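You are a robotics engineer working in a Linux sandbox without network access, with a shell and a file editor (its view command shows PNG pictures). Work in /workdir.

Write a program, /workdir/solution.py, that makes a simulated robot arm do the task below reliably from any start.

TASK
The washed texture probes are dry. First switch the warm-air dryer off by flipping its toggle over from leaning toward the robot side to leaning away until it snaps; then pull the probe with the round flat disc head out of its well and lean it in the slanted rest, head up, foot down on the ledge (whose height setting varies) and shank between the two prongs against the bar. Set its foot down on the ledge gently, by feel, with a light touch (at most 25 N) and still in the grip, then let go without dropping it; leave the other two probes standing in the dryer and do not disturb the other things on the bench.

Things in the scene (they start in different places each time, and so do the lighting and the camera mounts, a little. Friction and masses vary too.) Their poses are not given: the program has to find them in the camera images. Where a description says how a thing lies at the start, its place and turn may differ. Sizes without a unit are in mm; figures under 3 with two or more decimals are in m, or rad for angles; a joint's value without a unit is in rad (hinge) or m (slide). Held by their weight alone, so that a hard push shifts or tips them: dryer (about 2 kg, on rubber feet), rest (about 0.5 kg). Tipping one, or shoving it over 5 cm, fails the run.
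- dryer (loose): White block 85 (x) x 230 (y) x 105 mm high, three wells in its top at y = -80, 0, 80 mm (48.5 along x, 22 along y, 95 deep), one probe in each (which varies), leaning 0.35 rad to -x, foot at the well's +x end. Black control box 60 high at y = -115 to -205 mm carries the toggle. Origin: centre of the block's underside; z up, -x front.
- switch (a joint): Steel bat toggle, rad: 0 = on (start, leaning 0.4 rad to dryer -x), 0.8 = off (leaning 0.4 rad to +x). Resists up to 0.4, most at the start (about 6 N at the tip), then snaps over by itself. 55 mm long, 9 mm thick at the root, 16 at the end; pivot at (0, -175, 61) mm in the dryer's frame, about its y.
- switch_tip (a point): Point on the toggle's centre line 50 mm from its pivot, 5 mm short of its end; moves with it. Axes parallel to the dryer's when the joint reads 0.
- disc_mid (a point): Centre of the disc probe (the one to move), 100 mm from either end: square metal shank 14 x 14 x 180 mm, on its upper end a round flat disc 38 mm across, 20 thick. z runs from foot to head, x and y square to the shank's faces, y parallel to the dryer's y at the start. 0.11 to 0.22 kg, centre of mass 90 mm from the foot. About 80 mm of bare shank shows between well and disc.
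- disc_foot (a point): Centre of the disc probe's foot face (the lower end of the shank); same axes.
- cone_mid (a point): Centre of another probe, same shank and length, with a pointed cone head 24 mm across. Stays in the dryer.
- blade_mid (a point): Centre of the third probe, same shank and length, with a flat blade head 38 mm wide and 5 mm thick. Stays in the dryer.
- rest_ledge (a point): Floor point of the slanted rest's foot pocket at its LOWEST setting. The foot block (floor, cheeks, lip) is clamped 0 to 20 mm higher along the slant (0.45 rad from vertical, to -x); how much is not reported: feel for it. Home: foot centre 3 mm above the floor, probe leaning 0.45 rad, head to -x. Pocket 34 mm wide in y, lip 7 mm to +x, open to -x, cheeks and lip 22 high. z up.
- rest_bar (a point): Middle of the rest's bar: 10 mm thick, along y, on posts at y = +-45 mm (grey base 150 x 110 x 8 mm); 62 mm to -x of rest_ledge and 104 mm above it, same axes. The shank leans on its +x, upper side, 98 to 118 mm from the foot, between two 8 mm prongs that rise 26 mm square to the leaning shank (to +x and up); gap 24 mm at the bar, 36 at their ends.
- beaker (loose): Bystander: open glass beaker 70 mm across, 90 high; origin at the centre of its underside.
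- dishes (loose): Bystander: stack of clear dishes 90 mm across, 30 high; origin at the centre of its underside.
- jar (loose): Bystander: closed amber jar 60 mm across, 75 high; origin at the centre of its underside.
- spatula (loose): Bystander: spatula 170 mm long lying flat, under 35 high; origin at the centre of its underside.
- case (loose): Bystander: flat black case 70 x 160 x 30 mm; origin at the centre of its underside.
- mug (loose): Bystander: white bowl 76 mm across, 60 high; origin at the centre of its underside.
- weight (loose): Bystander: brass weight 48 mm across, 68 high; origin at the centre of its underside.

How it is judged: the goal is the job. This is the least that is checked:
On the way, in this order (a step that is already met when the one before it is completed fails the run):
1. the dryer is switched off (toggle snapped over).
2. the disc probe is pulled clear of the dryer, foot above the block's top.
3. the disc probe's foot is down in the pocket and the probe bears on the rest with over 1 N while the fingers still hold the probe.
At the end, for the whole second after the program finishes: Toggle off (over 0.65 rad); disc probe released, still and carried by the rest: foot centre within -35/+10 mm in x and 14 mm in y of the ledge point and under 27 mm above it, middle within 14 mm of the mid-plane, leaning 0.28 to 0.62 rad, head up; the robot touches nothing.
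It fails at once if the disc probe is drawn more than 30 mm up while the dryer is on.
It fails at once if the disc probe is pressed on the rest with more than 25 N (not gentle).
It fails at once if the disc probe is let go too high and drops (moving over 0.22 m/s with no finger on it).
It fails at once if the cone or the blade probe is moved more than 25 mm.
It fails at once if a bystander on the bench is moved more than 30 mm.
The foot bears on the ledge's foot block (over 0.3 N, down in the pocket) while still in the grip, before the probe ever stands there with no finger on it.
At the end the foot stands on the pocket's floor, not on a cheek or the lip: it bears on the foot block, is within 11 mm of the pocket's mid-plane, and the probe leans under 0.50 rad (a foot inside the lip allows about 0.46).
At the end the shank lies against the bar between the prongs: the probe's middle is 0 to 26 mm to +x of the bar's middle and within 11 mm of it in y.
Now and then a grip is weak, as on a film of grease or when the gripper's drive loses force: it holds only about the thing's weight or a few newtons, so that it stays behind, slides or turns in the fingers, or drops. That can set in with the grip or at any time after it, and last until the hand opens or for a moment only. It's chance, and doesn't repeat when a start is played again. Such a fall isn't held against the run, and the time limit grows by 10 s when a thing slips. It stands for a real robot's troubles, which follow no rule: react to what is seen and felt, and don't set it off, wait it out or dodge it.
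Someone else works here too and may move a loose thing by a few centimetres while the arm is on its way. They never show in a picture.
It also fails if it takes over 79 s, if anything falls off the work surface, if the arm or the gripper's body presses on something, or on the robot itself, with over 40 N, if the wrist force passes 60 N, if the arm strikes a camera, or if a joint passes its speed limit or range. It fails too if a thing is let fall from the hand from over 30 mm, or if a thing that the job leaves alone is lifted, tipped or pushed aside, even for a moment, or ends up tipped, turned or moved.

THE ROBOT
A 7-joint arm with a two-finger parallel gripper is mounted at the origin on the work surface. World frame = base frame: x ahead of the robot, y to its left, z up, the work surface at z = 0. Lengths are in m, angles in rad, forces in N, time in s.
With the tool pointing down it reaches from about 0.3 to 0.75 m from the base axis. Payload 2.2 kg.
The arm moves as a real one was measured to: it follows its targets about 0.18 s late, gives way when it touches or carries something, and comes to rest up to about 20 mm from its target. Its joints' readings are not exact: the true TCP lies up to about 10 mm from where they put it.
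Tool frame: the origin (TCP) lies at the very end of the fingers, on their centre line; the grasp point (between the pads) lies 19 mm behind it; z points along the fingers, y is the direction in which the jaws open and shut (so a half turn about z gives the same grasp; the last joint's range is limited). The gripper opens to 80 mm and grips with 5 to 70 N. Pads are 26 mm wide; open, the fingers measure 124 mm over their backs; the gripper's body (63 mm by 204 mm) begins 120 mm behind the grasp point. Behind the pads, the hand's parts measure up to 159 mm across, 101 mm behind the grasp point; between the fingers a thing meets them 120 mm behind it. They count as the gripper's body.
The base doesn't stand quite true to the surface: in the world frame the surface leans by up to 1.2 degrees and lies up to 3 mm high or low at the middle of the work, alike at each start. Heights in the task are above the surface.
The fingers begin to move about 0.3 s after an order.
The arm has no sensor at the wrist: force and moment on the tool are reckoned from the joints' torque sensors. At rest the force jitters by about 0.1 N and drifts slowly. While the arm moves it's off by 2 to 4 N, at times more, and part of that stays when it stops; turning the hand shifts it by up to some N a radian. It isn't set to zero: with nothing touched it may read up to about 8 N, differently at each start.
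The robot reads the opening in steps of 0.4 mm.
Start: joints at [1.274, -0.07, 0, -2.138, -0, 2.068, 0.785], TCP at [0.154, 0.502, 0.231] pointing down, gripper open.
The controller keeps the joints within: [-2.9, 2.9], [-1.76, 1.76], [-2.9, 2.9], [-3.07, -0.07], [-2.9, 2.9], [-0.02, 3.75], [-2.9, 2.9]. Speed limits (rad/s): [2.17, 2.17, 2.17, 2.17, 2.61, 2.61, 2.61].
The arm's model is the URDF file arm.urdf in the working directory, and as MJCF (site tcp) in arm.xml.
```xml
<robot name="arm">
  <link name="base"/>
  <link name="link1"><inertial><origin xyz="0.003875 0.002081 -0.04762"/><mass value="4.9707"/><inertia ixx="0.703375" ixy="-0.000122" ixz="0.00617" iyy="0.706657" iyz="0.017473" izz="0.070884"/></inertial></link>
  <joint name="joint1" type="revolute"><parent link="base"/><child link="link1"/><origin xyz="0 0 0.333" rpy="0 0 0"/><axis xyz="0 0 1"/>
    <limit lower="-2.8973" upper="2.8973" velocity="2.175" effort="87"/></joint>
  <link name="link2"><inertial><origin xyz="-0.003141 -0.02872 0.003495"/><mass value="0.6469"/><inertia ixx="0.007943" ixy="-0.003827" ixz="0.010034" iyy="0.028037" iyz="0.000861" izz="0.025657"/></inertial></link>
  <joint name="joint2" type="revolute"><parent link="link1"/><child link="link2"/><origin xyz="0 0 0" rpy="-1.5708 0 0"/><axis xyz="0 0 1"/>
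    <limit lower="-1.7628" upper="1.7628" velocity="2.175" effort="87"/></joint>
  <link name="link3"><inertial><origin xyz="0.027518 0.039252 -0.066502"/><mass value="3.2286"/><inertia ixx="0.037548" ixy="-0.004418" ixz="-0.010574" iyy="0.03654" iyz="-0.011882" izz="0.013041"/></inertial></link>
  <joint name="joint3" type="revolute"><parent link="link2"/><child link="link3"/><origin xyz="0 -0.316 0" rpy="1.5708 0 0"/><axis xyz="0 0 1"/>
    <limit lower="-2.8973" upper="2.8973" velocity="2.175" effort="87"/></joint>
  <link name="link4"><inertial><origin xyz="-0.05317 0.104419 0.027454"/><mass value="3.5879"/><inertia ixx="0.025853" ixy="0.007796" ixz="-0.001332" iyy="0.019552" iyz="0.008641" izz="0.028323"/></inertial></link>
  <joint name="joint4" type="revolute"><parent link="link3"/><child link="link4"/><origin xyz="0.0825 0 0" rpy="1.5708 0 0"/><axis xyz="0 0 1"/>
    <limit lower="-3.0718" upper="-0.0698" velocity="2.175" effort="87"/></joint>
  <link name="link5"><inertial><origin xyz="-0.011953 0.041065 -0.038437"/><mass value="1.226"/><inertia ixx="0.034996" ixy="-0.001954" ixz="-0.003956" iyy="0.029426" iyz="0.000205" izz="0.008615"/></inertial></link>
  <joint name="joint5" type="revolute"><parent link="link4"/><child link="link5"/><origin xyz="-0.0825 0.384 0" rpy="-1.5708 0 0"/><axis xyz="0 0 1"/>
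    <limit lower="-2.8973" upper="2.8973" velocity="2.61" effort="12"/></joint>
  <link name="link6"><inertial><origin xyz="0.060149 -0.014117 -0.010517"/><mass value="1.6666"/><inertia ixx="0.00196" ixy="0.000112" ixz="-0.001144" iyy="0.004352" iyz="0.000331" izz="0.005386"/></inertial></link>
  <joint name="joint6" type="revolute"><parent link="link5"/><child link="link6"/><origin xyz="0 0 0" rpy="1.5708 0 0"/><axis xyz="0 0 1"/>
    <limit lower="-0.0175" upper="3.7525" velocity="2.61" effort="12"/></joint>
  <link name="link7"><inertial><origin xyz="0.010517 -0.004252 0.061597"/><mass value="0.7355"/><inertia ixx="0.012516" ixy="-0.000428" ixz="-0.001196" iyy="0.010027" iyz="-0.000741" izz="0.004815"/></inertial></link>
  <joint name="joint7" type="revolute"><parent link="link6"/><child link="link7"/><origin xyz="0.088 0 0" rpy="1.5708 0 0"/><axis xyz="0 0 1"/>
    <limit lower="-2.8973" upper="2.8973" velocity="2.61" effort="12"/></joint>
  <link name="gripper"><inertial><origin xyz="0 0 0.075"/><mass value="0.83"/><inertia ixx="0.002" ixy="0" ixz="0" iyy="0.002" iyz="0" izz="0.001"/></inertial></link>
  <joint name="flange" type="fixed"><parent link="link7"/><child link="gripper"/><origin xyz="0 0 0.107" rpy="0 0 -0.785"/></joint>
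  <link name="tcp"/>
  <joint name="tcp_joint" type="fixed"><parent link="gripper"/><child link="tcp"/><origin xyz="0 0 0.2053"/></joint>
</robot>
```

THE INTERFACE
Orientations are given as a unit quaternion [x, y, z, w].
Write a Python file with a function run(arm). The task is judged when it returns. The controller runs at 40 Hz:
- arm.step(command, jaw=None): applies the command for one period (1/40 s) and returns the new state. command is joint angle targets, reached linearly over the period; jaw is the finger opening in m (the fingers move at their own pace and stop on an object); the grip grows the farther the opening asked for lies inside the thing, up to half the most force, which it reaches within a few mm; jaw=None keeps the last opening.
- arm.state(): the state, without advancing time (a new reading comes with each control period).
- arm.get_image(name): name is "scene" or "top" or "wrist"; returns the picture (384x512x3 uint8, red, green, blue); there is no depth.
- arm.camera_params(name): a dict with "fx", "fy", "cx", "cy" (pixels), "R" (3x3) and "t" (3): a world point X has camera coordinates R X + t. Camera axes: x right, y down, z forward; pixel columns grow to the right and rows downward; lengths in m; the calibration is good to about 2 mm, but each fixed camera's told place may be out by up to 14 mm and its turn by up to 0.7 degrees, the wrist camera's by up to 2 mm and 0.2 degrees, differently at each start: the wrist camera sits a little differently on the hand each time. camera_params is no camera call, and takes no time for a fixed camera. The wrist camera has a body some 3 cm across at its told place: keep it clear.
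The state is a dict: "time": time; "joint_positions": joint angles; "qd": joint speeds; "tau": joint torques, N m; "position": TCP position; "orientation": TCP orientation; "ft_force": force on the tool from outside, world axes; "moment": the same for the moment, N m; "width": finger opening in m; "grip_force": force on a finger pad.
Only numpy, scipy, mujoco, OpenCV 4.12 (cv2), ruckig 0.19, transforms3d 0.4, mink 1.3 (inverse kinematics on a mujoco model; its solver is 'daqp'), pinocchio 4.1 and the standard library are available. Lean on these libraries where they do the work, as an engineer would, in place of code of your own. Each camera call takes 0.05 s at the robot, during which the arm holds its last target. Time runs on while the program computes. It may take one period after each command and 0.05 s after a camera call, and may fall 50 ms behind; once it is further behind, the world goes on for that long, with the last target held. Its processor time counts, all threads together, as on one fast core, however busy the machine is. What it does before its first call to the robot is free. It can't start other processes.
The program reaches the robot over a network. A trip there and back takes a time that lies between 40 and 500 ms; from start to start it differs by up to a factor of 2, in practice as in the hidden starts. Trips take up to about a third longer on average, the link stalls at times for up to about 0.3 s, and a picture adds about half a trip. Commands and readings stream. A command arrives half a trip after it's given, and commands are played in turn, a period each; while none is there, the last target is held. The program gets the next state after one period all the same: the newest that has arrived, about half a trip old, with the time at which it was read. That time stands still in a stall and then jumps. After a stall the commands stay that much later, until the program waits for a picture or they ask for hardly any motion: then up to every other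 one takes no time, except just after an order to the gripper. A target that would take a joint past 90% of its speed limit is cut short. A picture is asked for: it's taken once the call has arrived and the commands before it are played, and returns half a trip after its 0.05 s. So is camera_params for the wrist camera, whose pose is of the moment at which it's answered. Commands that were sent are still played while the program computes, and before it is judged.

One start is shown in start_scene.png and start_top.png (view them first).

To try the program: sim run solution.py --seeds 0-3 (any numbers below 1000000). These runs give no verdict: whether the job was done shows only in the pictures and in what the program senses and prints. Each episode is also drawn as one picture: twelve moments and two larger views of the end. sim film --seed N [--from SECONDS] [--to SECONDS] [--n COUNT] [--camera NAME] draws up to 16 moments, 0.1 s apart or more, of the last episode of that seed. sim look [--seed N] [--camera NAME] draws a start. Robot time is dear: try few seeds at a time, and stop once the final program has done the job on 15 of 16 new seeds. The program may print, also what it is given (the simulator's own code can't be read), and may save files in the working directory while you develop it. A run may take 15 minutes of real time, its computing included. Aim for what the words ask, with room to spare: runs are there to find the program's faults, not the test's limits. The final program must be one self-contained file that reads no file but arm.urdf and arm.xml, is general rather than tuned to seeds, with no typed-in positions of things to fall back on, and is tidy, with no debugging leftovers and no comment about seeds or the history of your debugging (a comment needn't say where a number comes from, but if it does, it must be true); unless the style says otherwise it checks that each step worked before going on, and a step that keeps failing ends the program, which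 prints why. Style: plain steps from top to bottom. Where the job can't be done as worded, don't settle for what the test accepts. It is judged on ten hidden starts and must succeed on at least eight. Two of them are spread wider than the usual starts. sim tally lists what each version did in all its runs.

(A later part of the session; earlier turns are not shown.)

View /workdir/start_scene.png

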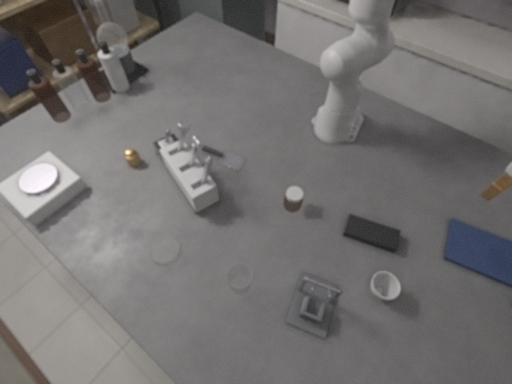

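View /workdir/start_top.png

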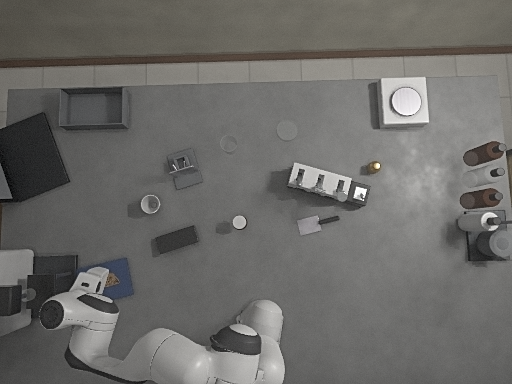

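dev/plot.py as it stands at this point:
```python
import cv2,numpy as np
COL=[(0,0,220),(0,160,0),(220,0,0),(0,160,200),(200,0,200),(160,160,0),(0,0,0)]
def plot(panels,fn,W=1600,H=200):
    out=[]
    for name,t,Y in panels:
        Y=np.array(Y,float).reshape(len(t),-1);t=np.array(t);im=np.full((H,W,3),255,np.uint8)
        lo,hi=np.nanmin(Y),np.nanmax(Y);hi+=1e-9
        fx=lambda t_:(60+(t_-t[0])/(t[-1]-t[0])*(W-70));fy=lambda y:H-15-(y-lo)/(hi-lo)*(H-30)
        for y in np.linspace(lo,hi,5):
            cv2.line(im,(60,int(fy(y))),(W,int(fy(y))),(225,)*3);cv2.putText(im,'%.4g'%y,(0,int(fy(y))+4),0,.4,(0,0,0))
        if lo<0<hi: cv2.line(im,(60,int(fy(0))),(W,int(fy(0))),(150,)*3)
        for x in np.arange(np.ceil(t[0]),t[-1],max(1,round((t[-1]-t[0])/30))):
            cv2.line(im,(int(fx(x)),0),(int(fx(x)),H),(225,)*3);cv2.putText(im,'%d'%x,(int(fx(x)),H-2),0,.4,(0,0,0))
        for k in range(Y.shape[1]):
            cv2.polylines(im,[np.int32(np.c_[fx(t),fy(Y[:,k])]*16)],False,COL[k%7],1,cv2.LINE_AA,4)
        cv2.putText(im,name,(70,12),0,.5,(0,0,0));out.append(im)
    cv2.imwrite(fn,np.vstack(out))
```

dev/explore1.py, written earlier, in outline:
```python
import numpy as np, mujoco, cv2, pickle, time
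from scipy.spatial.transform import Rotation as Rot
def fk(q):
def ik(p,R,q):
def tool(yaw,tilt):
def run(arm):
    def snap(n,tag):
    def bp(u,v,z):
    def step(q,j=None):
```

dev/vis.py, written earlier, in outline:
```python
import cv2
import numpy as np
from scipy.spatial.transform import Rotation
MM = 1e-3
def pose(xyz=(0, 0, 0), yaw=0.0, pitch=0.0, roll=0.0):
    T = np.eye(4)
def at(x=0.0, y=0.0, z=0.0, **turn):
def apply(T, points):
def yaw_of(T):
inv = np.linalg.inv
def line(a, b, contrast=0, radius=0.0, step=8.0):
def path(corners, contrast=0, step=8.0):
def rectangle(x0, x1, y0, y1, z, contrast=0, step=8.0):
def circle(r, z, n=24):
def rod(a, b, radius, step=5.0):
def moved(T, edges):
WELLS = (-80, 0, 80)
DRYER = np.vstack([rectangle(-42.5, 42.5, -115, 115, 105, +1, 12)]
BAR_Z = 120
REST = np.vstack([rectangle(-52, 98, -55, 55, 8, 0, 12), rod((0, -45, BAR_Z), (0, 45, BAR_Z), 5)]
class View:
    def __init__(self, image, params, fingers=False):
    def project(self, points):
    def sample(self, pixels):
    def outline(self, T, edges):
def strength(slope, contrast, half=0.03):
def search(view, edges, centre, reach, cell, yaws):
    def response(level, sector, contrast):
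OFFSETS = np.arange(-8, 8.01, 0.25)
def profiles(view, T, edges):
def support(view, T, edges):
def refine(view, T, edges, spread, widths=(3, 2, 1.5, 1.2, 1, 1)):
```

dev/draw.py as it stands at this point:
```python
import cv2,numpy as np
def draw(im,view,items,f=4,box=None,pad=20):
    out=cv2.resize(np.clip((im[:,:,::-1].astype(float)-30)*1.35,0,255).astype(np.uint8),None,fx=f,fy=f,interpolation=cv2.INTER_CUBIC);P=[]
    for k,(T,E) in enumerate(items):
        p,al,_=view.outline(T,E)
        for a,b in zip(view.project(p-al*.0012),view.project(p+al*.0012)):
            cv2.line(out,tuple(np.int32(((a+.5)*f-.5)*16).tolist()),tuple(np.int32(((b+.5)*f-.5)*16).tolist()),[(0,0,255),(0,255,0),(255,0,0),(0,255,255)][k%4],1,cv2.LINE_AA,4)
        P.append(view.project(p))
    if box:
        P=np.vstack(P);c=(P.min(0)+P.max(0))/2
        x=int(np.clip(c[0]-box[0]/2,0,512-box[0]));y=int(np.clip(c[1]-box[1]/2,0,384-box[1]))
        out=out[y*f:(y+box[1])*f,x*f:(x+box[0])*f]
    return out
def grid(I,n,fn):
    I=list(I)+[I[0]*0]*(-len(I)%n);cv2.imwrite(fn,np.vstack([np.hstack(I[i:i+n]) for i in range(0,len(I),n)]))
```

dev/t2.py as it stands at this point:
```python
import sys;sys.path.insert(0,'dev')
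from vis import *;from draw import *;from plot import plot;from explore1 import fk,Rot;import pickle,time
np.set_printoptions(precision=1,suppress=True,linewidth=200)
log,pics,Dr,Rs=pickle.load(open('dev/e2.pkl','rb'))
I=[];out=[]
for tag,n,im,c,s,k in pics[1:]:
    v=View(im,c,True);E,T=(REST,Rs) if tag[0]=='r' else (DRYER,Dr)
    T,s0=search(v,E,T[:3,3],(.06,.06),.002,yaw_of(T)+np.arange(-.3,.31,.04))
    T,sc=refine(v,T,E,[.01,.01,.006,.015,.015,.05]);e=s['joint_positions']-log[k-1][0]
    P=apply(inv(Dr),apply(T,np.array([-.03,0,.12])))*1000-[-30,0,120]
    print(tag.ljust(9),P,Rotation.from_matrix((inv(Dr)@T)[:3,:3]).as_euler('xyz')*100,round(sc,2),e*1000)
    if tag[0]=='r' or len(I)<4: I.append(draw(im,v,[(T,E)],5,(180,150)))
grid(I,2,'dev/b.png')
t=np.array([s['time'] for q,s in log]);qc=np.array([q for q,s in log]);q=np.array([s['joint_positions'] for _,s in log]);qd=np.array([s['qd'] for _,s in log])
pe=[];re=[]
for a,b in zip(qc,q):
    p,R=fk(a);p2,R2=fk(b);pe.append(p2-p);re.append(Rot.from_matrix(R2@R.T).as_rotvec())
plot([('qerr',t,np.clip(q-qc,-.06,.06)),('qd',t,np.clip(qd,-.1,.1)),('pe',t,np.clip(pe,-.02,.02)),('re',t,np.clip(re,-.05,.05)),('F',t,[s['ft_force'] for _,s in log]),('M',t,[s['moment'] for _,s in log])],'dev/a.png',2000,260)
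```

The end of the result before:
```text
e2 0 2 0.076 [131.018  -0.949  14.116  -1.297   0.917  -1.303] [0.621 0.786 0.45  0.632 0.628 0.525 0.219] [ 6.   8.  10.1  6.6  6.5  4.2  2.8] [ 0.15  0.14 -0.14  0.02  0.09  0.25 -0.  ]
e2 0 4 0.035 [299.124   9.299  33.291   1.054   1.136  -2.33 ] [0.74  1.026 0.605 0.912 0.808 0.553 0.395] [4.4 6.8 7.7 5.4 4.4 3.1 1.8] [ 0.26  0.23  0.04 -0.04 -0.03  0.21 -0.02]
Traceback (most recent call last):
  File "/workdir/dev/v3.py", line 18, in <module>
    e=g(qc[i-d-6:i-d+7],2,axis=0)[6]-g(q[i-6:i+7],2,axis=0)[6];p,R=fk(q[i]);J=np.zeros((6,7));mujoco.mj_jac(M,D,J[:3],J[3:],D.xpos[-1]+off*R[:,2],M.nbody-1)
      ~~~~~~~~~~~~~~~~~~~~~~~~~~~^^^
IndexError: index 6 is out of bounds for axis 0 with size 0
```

```bash
cd /workdir; cat > dev/sysid.py <<'EOF'
import os;os.environ['OMP_NUM_THREADS']='1';os.environ['OPENBLAS_NUM_THREADS']='1'
import sys;sys.path.insert(0,'dev')
from plot import *;from explore1 import *
from multiprocessing import Pool
from scipy.optimize import least_squares
np.set_printoptions(precision=3,suppress=True,linewidth=200)
M.opt.gravity[:]=0;M.opt.timestep=dt=.005;M.opt.integrator=mujoco.mjtIntegrator.mjINT_IMPLICITFAST
M.dof_solref[:]=[.01,1];M.dof_solimp[:,:2]=.9999
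log=pickle.load(open(f'dev/{sys.argv[1]}.pkl','rb'))[0]
t=np.array([s['time'] for q,s in log]);qc=np.array([q for q,s in log]);q=np.array([s['joint_positions'] for _,s in log])
# smooth the clock
tc=t.copy();br=[0]+[p[5] for p in pickle.load(open(f'dev/{sys.argv[1]}.pkl','rb'))[1] if len(p)>5 and p[5]>0] if sys.argv[1]!='e1' else [0,112,204,316,428,508+112,712,804,896]
br=sorted(set(br+[len(t)]))
for a,b in zip(br,br[1:]): k=np.arange(b-a)/40;tc[a:b]=k+np.median(t[a:b]-k)
Kq=np.array([40,30,50,25,35,25,10.])
def sim(x):
    kx,kr,dx,dr,m,delay,off=x[:7];f=x[7:14];dq=x[14:21];b=x[21:28]
    M.dof_frictionloss[:]=np.abs(f);M.dof_damping[:]=np.abs(dq);mujoco.mj_resetData(M,D);D.qpos[:]=q[0]
    T=np.arange(t[0],t[-1],dt);C=np.stack([np.interp(T-delay,tc,qc[:,j]) for j in range(7)],1);out=np.zeros((len(T),7));J=np.zeros((6,7))
    KX=np.repeat([kx,kr],3);DX=np.repeat([dx,dr],3)
    for i in range(len(T)):
        mujoco.mj_step1(M,D);mujoco.mj_jac(M,D,J[:3],J[3:],D.xpos[-1]+off*D.xmat[-1,2::3],M.nbody-1);e=C[i]-D.qpos
        w=KX*(J@e)-DX*(J@D.qvel);w[2]-=m
        D.qfrc_applied[:]=Kq*e+J.T@w+b+D.qfrc_bias;out[i]=D.qpos;mujoco.mj_step2(M,D)
    return np.stack([np.interp(t,T,out[:,j]) for j in range(7)],1)
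w=1/(1+(np.abs(np.gradient(q,axis=0)).max(1)*40/.1))[:,None]
def res(x): return ((sim(x)-q)*w).ravel()
x0=np.r_[400,15,37,2,2,.08,.01,.74,1.03,.6,.9,.8,.55,.4,4,6,5,5,3,2,1,np.zeros(7)];h=np.r_[10,.5,1,.1,.1,.005,.01,[.02]*7,[.1]*7,[.02]*7]
with Pool(4) as P:
    def jac(x):
        R=P.map(res,[x]+[x+np.diag(h)[i] for i in range(len(x))]);return np.stack([(r-R[0])/h[i] for i,r in enumerate(R[1:])],1)
    s=least_squares(res,x0,jac,x_scale=h,loss='soft_l1',f_scale=.001,max_nfev=14)
print(s.x.reshape(4,7),np.median(abs(s.fun)),np.std(s.fun));np.save(f'dev/{sys.argv[1]}_x.npy',s.x)
plot([('err',t,np.clip(sim(s.x)-q,-.02,.02))],f'dev/{sys.argv[1]}_fit.png',2000,400)
EOF
time python3 dev/sysid.py e2; time python3 dev/sysid.py e1
```

```text
[[378.919  14.075  33.709   1.786   2.736   0.139   0.011]
 [  0.741   1.124   0.639   0.971   0.843   0.571   0.478]
 [  4.392   6.164   6.635   5.206   3.211   2.207   1.005]
 [  0.273   0.324   0.113  -0.059  -0.09    0.184  -0.026]] 0.00014543307937460982 0.0005385405775864773
[[429.768  15.667  39.045   1.981   2.999   0.138   0.003]
 [  0.764   1.258   0.681   0.95    0.841   0.581   0.523]
 [  3.31    5.537   5.247   5.356   3.115   1.99    1.081]
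 [  0.292   0.212   0.068  -0.015  -0.091   0.176  -0.001]] 0.0002553226147158271 0.0014707146988828866

real	0m41.520s
user	2m11.775s
sys	0m0.261s

real	0m12.643s
user	0m37.619s
sys	0m0.186s
```

```bash
cd /workdir; cat > dev/robot.py <<'EOF'

import mink, mujoco
from scipy.interpolate import CubicSpline
RATE = 40
JOINT_STIFFNESS = np.array([40, 30, 50, 25, 35, 25, 10.0])
JOINT_DAMPING = np.array([4, 6, 5, 5, 3, 2, 1.0])
FLANGE_STIFFNESS = np.repeat([400.0, 15.0], 3)
FLANGE_DAMPING = np.repeat([37.0, 2.0], 3)
FRICTION = np.array([0.75, 1.15, 0.66, 0.96, 0.84, 0.58, 0.50])
TORQUE_BIAS = np.array([0.28, 0.28, 0.09, -0.04, -0.09, 0.18, -0.01])
HAND_SAG = 2.8

class Failure(Exception):
    pass

class Robot:
    def __init__(self, arm):
        self.arm = arm
        self.model = mujoco.MjModel.from_xml_path("arm.xml")
        self.kinematics = mink.Configuration(self.model)
        self.reach = mink.FrameTask("tcp", "site", position_cost=1.0, orientation_cost=0.5, lm_damping=0.1)
        self.posture = mink.PostureTask(self.model, cost=[0, 0, 6e-3, 0, 2e-3, 0, 0])
        self.posture.set_target(np.zeros(7))
        self.limits = [mink.ConfigurationLimit(self.model, min_distance_from_limits=0.08)]
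        self.state = arm.state()
        self.goal = self.command = self.joints
        self.slide = np.zeros(7)
        self.trim = np.zeros(7)
        self.load = 0.0

    @property
    def joints(self):
        return np.array(self.state["joint_positions"])

    @property
    def tcp(self):
        return self.forward(self.joints)

    def forward(self, q):
        self.kinematics.update(q)
        return self.kinematics.get_transform_frame_to_world("tcp", "site").as_matrix()

    def solve(self, T, q):
        self.kinematics.update(q)
        self.reach.set_target(mink.SE3.from_matrix(T))
        for _ in range(60):
            step = mink.solve_ik(self.kinematics, [self.reach, self.posture], 1.0, "daqp", damping=1e-6, limits=self.limits)
            self.kinematics.integrate_inplace(step, min(1.0, 0.3 / (np.abs(step).max() + 1e-9)))
            if np.abs(step).max() < 2e-4:
                break
        if np.abs(self.reach.compute_error(self.kinematics)).max() > 2e-3:
            raise Failure(f"the pose at {T[:3, 3].round(3)} is out of reach")
        return self.kinematics.q

    def impedance(self, q):
        self.kinematics.update(q)
        J = np.zeros((6, 7))
        mujoco.mj_jacBody(self.model, self.kinematics.data, J[:3], J[3:], self.model.body("gripper").id)
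        return np.diag(JOINT_STIFFNESS) + J.T * FLANGE_STIFFNESS @ J, np.diag(JOINT_DAMPING) + J.T * FLANGE_DAMPING @ J, J[2]

    def track(self, q, speed, heading):
        stiffness, damping, lift = self.impedance(q)
        self.slide += np.clip(heading - self.slide, -0.4, 0.4)
        torque = FRICTION * self.slide + damping @ speed + lift * (HAND_SAG + self.load) - TORQUE_BIAS + self.trim
        self.goal, self.command = q, q + np.linalg.solve(stiffness, torque)
        self.state = self.arm.step(self.command)

    def hold(self, seconds, jaw=None):
        for _ in range(max(1, round(seconds * RATE))):
            self.state = self.arm.step(self.command, jaw)

    def settle(self):
        self.hold(0.15)
        for _ in range(RATE):
            before = self.state["time"]
            self.hold(0)
            if self.state["time"] > before and np.abs(self.state["qd"]).max() < 0.008:
                break

    def follow(self, waypoints, seconds, until=None, steady=False):
        spline = CubicSpline(np.linspace(0, 1, len(waypoints)), waypoints)
        seconds = max(seconds, 0.3, 1.7 * np.abs(spline(np.linspace(0, 1, 9), 1)).max() / 1.2)
        n = int(seconds * RATE)
        u = (np.arange(n) + 0.5) / n
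        rate = np.minimum(1, np.minimum(u, 1 - u) * seconds / 0.2) if steady else np.sin(np.pi * u)
        rate /= rate.sum()
        for s, ds in zip(np.cumsum(rate), rate):
            slope = spline(s, 1)
            self.track(spline(s), slope * ds * RATE, np.clip(slope / 0.001, -1, 1))
            if until and until():
                self.track(self.goal, np.zeros(7), self.slide)
                return True
        self.track(self.goal, np.zeros(7), self.slide)
        return False

    def move(self, T, speed=0.15, straight=True, free=True, until=None, steady=False, wait=True):
        waypoints = [self.joints if free and self.still else self.goal]
        start = self.forward(waypoints[0])
        shift, turn = T[:3, 3] - start[:3, 3], Rotation.from_matrix(start[:3, :3].T @ T[:3, :3]).as_rotvec()
        distance = max(np.linalg.norm(shift), 0.15 * np.linalg.norm(turn))
        n = 1 + int(distance / 0.05) if straight else 1
        for u in np.arange(1, n + 1) / n:
            step = pose(start[:3, 3] + u * shift)
            step[:3, :3] = start[:3, :3] @ Rotation.from_rotvec(u * turn).as_matrix()
            waypoints.append(self.solve(step, waypoints[-1]))
        stopped = self.follow(waypoints, distance / speed + 0.25, until, steady)
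        self.still = wait
        if wait:
            self.settle()
            if free and not stopped:
                residue = self.impedance(self.goal)[0] @ (self.goal - self.joints)
                self.trim = np.clip(self.trim + 0.6 * residue, -FRICTION, FRICTION)
                E = inv(T) @ self.tcp
                print("   t=%.1f err" % self.state["time"], (E[:3, 3] * 1000).round(1), (Rotation.from_matrix(E[:3, :3]).as_rotvec() * 1000).round(), residue.round(2))
        return stopped
    still = True

    def look(self, camera="wrist"):
        image, params = self.arm.get_image(camera), self.arm.camera_params(camera)
        self.state = self.arm.state()
        return View(image, params, camera == "wrist")

def tool(frame, x, y, z, tilt=0.0, roll=0.0):
    return frame @ at(x, y, z, pitch=-tilt, roll=np.pi + roll)

def locate(robot, edges, guess):
    view = robot.look()
    T, _ = search(view, edges, guess[:3, 3], (0.07, 0.07), 0.002, yaw_of(guess) + np.arange(-0.3, 0.31, 0.04))
    T, quality = refine(view, T, edges, [.01, .01, .006, .01, .01, .05])
    print("   seen", (T[:3, 3] * 1000).round(1), Rotation.from_matrix(T[:3, :3]).as_euler("xyz").round(3), round(quality, 2))
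    return T, view

def line_up(robot, edges, frame, where, tol=0.003):
    for _ in range(3):
        frame, view = locate(robot, edges, frame)
        if np.linalg.norm((where(frame) - robot.tcp)[:3, 3]) < tol: break
        robot.move(where(frame))
    return frame, view

DISC = moved(at(0, 0, 0), circle(19, 200, 32))
def run(arm):
    robot = Robot(arm)
    view = robot.look("top")
    dryer, _ = search(view, DRYER, (.55, 0, 0), (.28, .5), .004, np.arange(-1.4, 1.41, .06))
    corners = apply(dryer, np.array([(x, y, z) for x in (-50, 50) for y in (-215, 125) for z in (0, 105)]) * MM)
    cv2.fillConvexPoly(view.grey, cv2.convexHull(view.project(corners).astype(np.int32)), np.nan)
    rest, _ = search(view, REST, (.55, 0, 0), (.28, .5), .004, np.arange(-1.2, 1.21, .08))
    print(dryer[:2, 3], rest[:2, 3])
    robot.hold(0, 0.004)
    robot.move(tool(dryer, -85, -20, 275, 0.3), 0.5, straight=False)
    dryer, view = locate(robot, DRYER, dryer)
    probes = [refine(view, dryer @ at(17.7, y, 12.4, pitch=-0.356), DISC, [.002, .003, .001, 0, 0, 0]) for y in WELLS]
    print([round(p[1], 2) for p in probes])
    well = WELLS[np.argmax([p[1] for p in probes])]
    robot.move(tool(dryer, -50, -185, 250, 0, 0.25), 0.25, wait=False)
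    robot.move(tool(dryer, -50, -180, 135, 0, 0.25), 0.2)
    dryer, view = line_up(robot, DRYER, dryer, lambda d: tool(d, -50, -180, 135, 0, 0.25), 0.01)
    robot.move(tool(dryer, -48, -170, 82, 0, 0.25))
    dryer, view = locate(robot, DRYER, dryer)
    robot.move(tool(dryer, 10, -170, 82, 0, 0.25), 0.025, free=False, steady=True, until=lambda: (inv(dryer) @ robot.tcp)[0, 3] > -0.012)
    robot.move(tool(dryer, -40, -180, 135, 0, 0.25))
    dryer, view = locate(robot, DRYER, dryer)
    robot.move(tool(dryer, -60, -185, 255, 0.1, 0.2), 0.25, wait=False)
    robot.hold(0, 0.056)
    seat = at(17.7, well, 12.4, pitch=-0.356)
    robot.move(tool(dryer @ seat, 0, 0, 250), 0.25)
    dryer, view = line_up(robot, DRYER, dryer, lambda d: tool(d @ seat, 0, 0, 225))
    probe, q = refine(view, dryer @ seat, DISC, [.002, .003, .001, 0, 0, 0]); print("disc", (inv(dryer @ seat) @ probe)[:3, 3] * 1000, q)
    robot.move(tool(probe, 0, 0, 166), 0.07)
    dryer, view = locate(robot, DRYER, dryer)
    robot.hold(1.0, 0.02)
    print("grip", robot.state["width"], robot.state["grip_force"])
    dryer, view = locate(robot, DRYER, dryer)
    held = inv(robot.tcp) @ dryer @ seat; print(held.round(4))
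    held[1, 3] = 0
    robot.load = 1.6
    robot.move(robot.tcp @ at(0, 0, -120), 0.08)
    robot.look()
    robot.move(robot.tcp @ at(0, 0, -110), 0.15)
    robot.look()
    home = at(62, 0, BAR_Z - 104 + 3, pitch=-0.45)
    def place(r, dx, up): return r @ home @ at(dx, 0, up) @ inv(held)
    robot.move(place(rest, 30, 200), 0.25, straight=False)
    rest, view = locate(robot, REST, rest)
    robot.move(place(rest, 10, 140))
    rest, view = line_up(robot, REST, rest, lambda r: place(r, 10, 140))
    robot.move(place(rest, 5, 60), 0.08)
    rest, view = line_up(robot, REST, rest, lambda r: place(r, 3, 55), 0.002)
    robot.move(place(rest, 0, 32), 0.04)
    rest, view = locate(robot, REST, rest)
    zero = robot.state["ft_force"][2]
    print("touch", robot.move(place(rest, 0, -15), 0.012, free=False, steady=True, until=lambda: robot.state["ft_force"][2] - zero > 4))
    rest, view = locate(robot, REST, rest)
    print("foot", (inv(rest @ home) @ robot.tcp @ held)[:3, 3] * 1000, robot.state["ft_force"][2] - zero)
    robot.move(robot.forward(robot.goal) @ at(-5, 0, 0), 0.01, free=False)
    rest, view = locate(robot, REST, rest)
    robot.hold(1.0, 0.06); robot.load = 0
    robot.look()
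    robot.move(robot.tcp @ at(0, 0, -70), 0.08)
    robot.look()
    robot.move(tool(rest, -30, -130, 230, 0.3, 0.6), 0.2); robot.look(); robot.look("scene")
EOF
cat > dev/wrap.py <<'EOF'

_run = run
class _Spy:
    def __init__(s, arm): s.arm=arm; s.log=[]; s.pics=[]
    def step(s, q, jaw=None):
        st=s.arm.step(q, jaw); s.log.append((np.array(q), st)); return st
    def state(s): return s.arm.state()
    def get_image(s, n):
        s.im=s.arm.get_image(n); return s.im
    def camera_params(s, n):
        import sys
        c=s.arm.camera_params(n); f=sys._getframe(2); tag=[]
        while f and f.f_code.co_name!='run' : tag.append(f.f_code.co_name); f=f.f_back
        s.pics.append(('/'.join(tag[::-1])+':%d'%f.f_lineno, n, s.im, c, s.arm.state(), len(s.log))); return c
def run(arm):
    import pickle, os, traceback
    spy=_Spy(arm); fits=[]
    global refine
    _refine=refine
    def refine(view, T, edges, *a, **k):
        r=_refine(view, T, edges, *a, **k); fits.append((len(spy.pics)-1, T, r[0], edges, r[1])); return r
    try: _run(spy)
    except Exception: print(traceback.format_exc())
    name='dev/runs/%s.pkl' % os.urandom(3).hex(); print('SAVED', name)
    pickle.dump((spy.log, spy.pics, fits), open(name, 'wb'))
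EOF
cat > dev/go.sh <<'EOF'
#!/bin/bash
# go.sh program seeds tag
cat $1 dev/wrap.py > dev/_run.py
sim run dev/_run.py --seeds $2 | tee dev/runs/$3_$2.txt
awk -v t=$3 '/^seed [0-9]+:/{s=$2;sub(":","",s)} /SAVED/{system("mv "$2" dev/runs/"t"_"s".pkl")}' dev/runs/$3_$2.txt
EOF
cat > dev/show.py <<'EOF'
import sys;sys.path.insert(0,'dev')
from vis import View;from draw import *;import pickle
log,pics,fits=pickle.load(open(f'dev/runs/{sys.argv[1]}.pkl','rb'))
sel=eval(sys.argv[2]) if len(sys.argv)>2 else range(len(pics));I=[]
f=int(sys.argv[3]) if len(sys.argv)>3 else 1
for k in sel:
    tag,n,im,c,s,_=pics[k];k%=len(pics);o=draw(im,View(im,c),[(x[2],x[3]) for x in fits if x[0]==k][-4:],f)
    if f>2:o=o[70*f:290*f,170*f:360*f].copy()
    cv2.putText(o,f'{k} {tag[-40:]} t={s["time"]:.1f}',(4,14),0,.45,(0,255,255));I.append(o)
grid(I,4 if f==1 else 2 if f==2 else 2000//(190*f),'dev/a.png')
EOF
chmod +x dev/go.sh; mkdir -p dev/runs; cat dev/vis.py dev/robot.py > dev/v1sol.py
cat > dev/t3.py <<'EOF'
import sys;sys.path.insert(0,'dev')
from v1sol import *;import pickle,time
log,pics,Dr,Rs=pickle.load(open('dev/e2.pkl','rb'))
class A:
    def state(s):return log[0][1]
r=Robot(A())
for T in [tool(Dr,-85,-20,275,.3),tool(Dr,-50,-180,135,0,.25),tool(pose((.4,.2,0),-.1),-10,0,160,.45)]:
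    t=time.time();q=r.solve(T,r.joints);print(q.round(2),time.time()-t,((r.forward(q)-T)[:3,3]*1000).round(2),(inv(Dr)@T)[:3,2].round(2))
view=View(pics[0][2],pics[0][3]);corners = apply(Dr, np.array([(x, y, z) for x in (-50, 50) for y in (-215, 125) for z in (0, 105)]) * MM)
cv2.fillConvexPoly(view.grey, cv2.convexHull(view.project(corners).astype(np.int32)), np.nan)
print(search(view, REST, (.55, 0, 0), (.28, .5), .004, np.arange(-1.2, 1.21, .08)))
cv2.imwrite('dev/a.png',cv2.resize(np.vstack([pics[0][2][80:260,100:420,::-1],cv2.imread('dev/top/2.png')[80:260,100:420]]),None,fx=4,fy=4))
EOF
python3 dev/t3.py
```

View /workdir/dev/a.png

```text
[-0.21 -0.22  0.01 -2.28 -0.14  2.34  1.23] 0.002106904983520508 [-0. -0.  0.] [ 0.3  -0.   -0.96]
[-0.65  0.18  0.01 -2.09  0.31  2.23  0.5 ] 0.001752614974975586 [ 0. -0.  0.] [ 0.    0.25 -0.97]
[ 0.51 -0.46  0.05 -2.85 -0.6   2.69  1.95] 0.0012123584747314453 [-0.   -0.    0.01] [ 0.39  0.19 -0.9 ]
(array([[ 0.99680171, -0.07991469,  0.        ,  0.586     ],
       [ 0.07991469,  0.99680171,  0.        ,  0.248     ],
       [ 0.        ,  0.        ,  1.        ,  0.        ],
       [ 0.        ,  0.        ,  0.        ,  1.        ]]), np.float32(0.4282062))
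```

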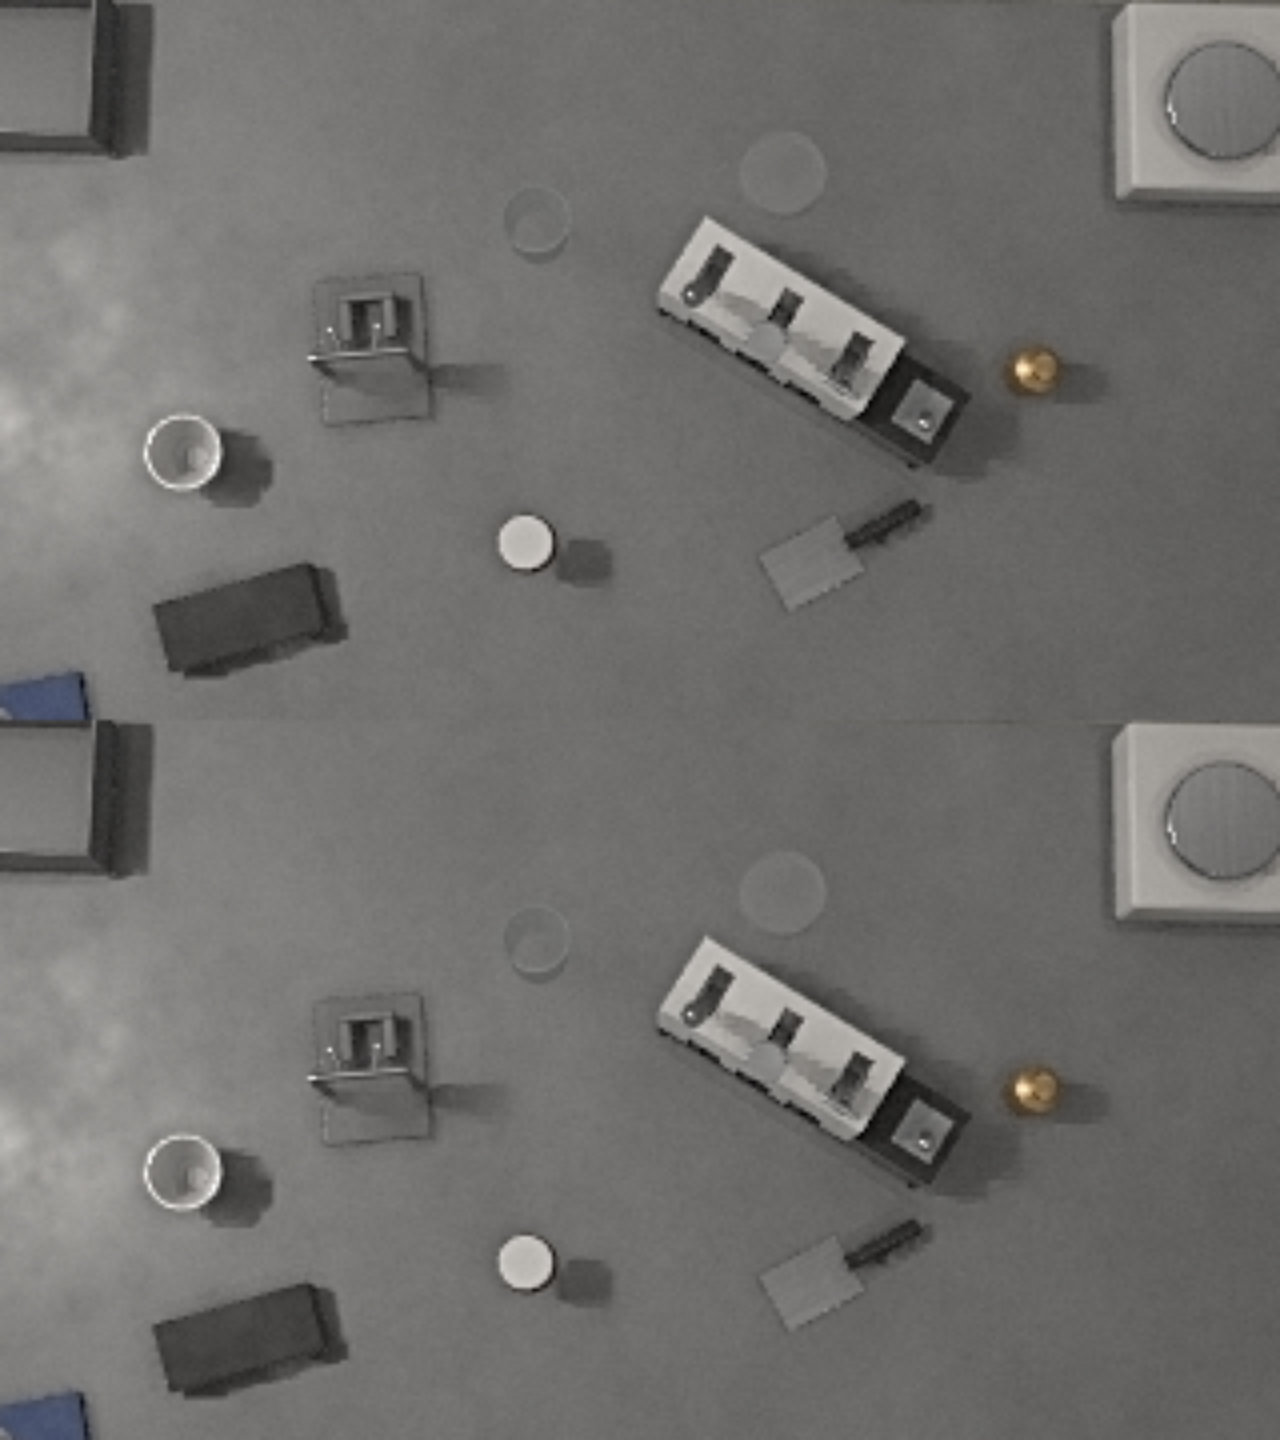

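```bash
cd /workdir; dev/go.sh dev/v1sol.py 2 a; python3 dev/show.py a_2
```

View /workdir/dev/a.png

```text
seed 2: ran (44.58 s, 0.4 s of it while the program computed)
  peaks (forces smoothed over 0.04 s; joint_speed as a share of its limit): {'wrist_N': 9.99, 'joint_speed': 0.53}; upsets: ['rest was moved 19 mm at 32.9 s']
  printed:
    [ 0.626 -0.164] [0.586 0.248]
       t=2.9 err [ 0.3  2.3 -0.8] [-2.  3.  1.] [ 0.91  0.36 -0.22 -0.01  0.03 -0.04  0.  ]
       seen [ 612.  -174.5    2.9] [ 0.011  0.    -0.546] 0.87
    [np.float64(0.19), np.float64(0.56), np.float64(0.24)]
       t=5.9 err [0.7 1.  7.4] [-2. -1. -1.] [-0.77 -2.03  0.04  1.27 -0.08 -0.18  0.06]
       seen [ 606.9 -173.3   -5.5] [-0.    -0.002 -0.543] 0.88
       t=6.9 err [-1.5 -0.8  4.5] [-1. -5.  0.] [-0.72 -1.2  -0.28  0.88 -0.03  0.15 -0.02]
       seen [ 608.1 -171.2   -4.2] [ 0.005 -0.    -0.542] 0.89
       t=10.6 err [ -6.4  -1.4 -11.7] [2. 2. 1.] [ 0.85  3.71  0.75 -0.91  0.01  0.32 -0.02]
       seen [ 606.7 -173.6   -5.7] [-0.    -0.001 -0.543] 0.88
       t=13.2 err [ 0.2 -7.3  3.4] [ 1.  2. -3.] [-1.61 -1.18 -1.52  0.13  0.3  -0.24 -0.12]
       seen [ 613.2 -171.6    2.9] [ 0.014 -0.002 -0.543] 0.85
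       t=14.2 err [5.5 4.1 3.8] [0. 1. 2.] [ 1.59 -0.98  1.42 -0.45 -0.25 -0.16  0.09]
       seen [ 612.8 -171.3    1.6] [ 0.013  0.002 -0.545] 0.86
       t=15.1 err [-1.2 -2.3 -3. ] [ 0. -1. -2.] [-0.75  0.73 -0.71 -0.33  0.05  0.09  0.01]
       seen [ 612.6 -171.3    2. ] [ 0.015  0.    -0.542] 0.87
       t=15.8 err [0.6 1.9 0.5] [-1. -0.  1.] [ 0.52 -0.08  0.47  0.05 -0.05  0.01  0.01]
    disc [-0.12068698  1.0928161  -0.22567813] 0.6021331826386458
       t=17.3 err [ 1.1 -1.   2.8] [ 1.  0. -0.] [-0.07 -0.78 -0.03  0.    0.02 -0.08  0.  ]
       seen [ 613.  -169.     1.6] [ 0.018  0.    -0.54 ] 0.89
    grip 0.034848 34.999971091747284
       seen [ 612.9 -168.9    1.5] [ 0.018  0.    -0.538] 0.88
    [[ 1.000e+00 -1.900e-03  4.000e-04 -2.400e-03]
     [-1.900e-03 -1.000e+00  3.300e-03  0.000e+00]
     [ 4.000e-04 -3.300e-03 -1.000e+00  1.633e-01]
     [ 0.000e+00  0.000e+00  0.000e+00  1.000e+00]]
       t=20.8 err [-2.7  0.5 -3.6] [-1. -2. -0.] [-0.17  1.04 -0.2  -0.13 -0.06  0.25  0.  ]
       t=22.2 err [-1.1  0.4 -6.1] [1. 3. 0.] [-0.12  1.7  -0.18 -1.05 -0.06  0.09  0.  ]
       t=24.4 err [-2.7 -6.   5.8] [ 2. -5. -5.] [-1.27 -1.91 -1.14  1.14 -0.01 -0.04  0.01]
       seen [ 5.745e+02  2.373e+02 -3.000e-01] [-0.001 -0.006  0.083] 0.59
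       t=25.5 err [-4.   5.3  7.5] [-5. -5.  1.] [ 1.22 -1.74  0.98  2.14  0.1   0.22 -0.01]
       seen [571.5 240.2   1.6] [ 0.003 -0.002  0.092] 0.66
       t=26.3 err [ 2.5 -0.9 -5.7] [2. 4. 0.] [-0.23  1.48 -0.2  -1.36 -0.12 -0.09  0.02]
       seen [571.3 237.8   2.6] [-0.001 -0.004  0.107] 0.69
       t=27.1 err [-0.6  1.6  1.4] [-1. -1.  0.] [ 0.4  -0.29  0.25  0.42  0.01  0.04  0.01]
       seen [571.2 239.1   2.7] [-0.001 -0.001  0.087] 0.67
       t=27.9 err [ 0.3 -1.5 -0.6] [ 0.  0. -0.] [-0.38  0.05 -0.3  -0.23  0.05 -0.02 -0.03]
       t=29.5 err [1.6 0.1 2.9] [1. 1. 1.] [ 0.31 -0.75  0.36  0.02  0.02 -0.13 -0.  ]
       seen [572.6 240.5   2. ] [-0.001 -0.001  0.138] 0.62
       t=30.3 err [-0.7  1.1  0.3] [ 1. -2. -2.] [ 0.26 -0.08  0.24  0.21 -0.17  0.06  0.1 ]
       seen [568.9 241.1   1.3] [ 0.002 -0.005  0.107] 0.66
       t=31.1 err [-1.1 -1.3 -2.7] [-2.  2.  1.] [-0.64  0.66 -0.56 -0.11  0.27  0.06 -0.12]
       seen [569.7 241.5   1.7] [ 0.001 -0.007  0.111] 0.68
       t=31.9 err [0.5 1.3 0.2] [0. 0. 1.] [ 0.39  0.    0.37 -0.01 -0.11 -0.01  0.02]
       t=32.9 err [-0.2 -0.3  1.6] [ 0. -1. -1.] [-0.01 -0.47  0.    0.16  0.02  0.01  0.01]
       seen [5.581e+02 2.357e+02 4.000e-01] [0.003 0.003 0.149] 0.56
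    touch True
       seen [564.3 233.8   2.9] [ 0.002 -0.001  0.188] 0.53
    foot [ 7.73785672  2.34775936 19.84438535] 5.346724978885515
       seen [558.8 233.8   4.6] [-0.005  0.002  0.185] 0.54
       t=39.4 err [ 0.2  0.5 -5.8] [ 1.  6. -0.] [-0.17  1.65 -0.16 -0.52  0.   -0.09  0.01]
       t=42.8 err [1.5 2.5 0.1] [ 1.  2. -0.] [ 0.45 -0.52  0.44 -0.16 -0.08 -0.12  0.05]
    SAVED dev/runs/87cb12.pkl
seed 2 drawn, picture: /workdir/pics/film_3_2.png
1 run
```

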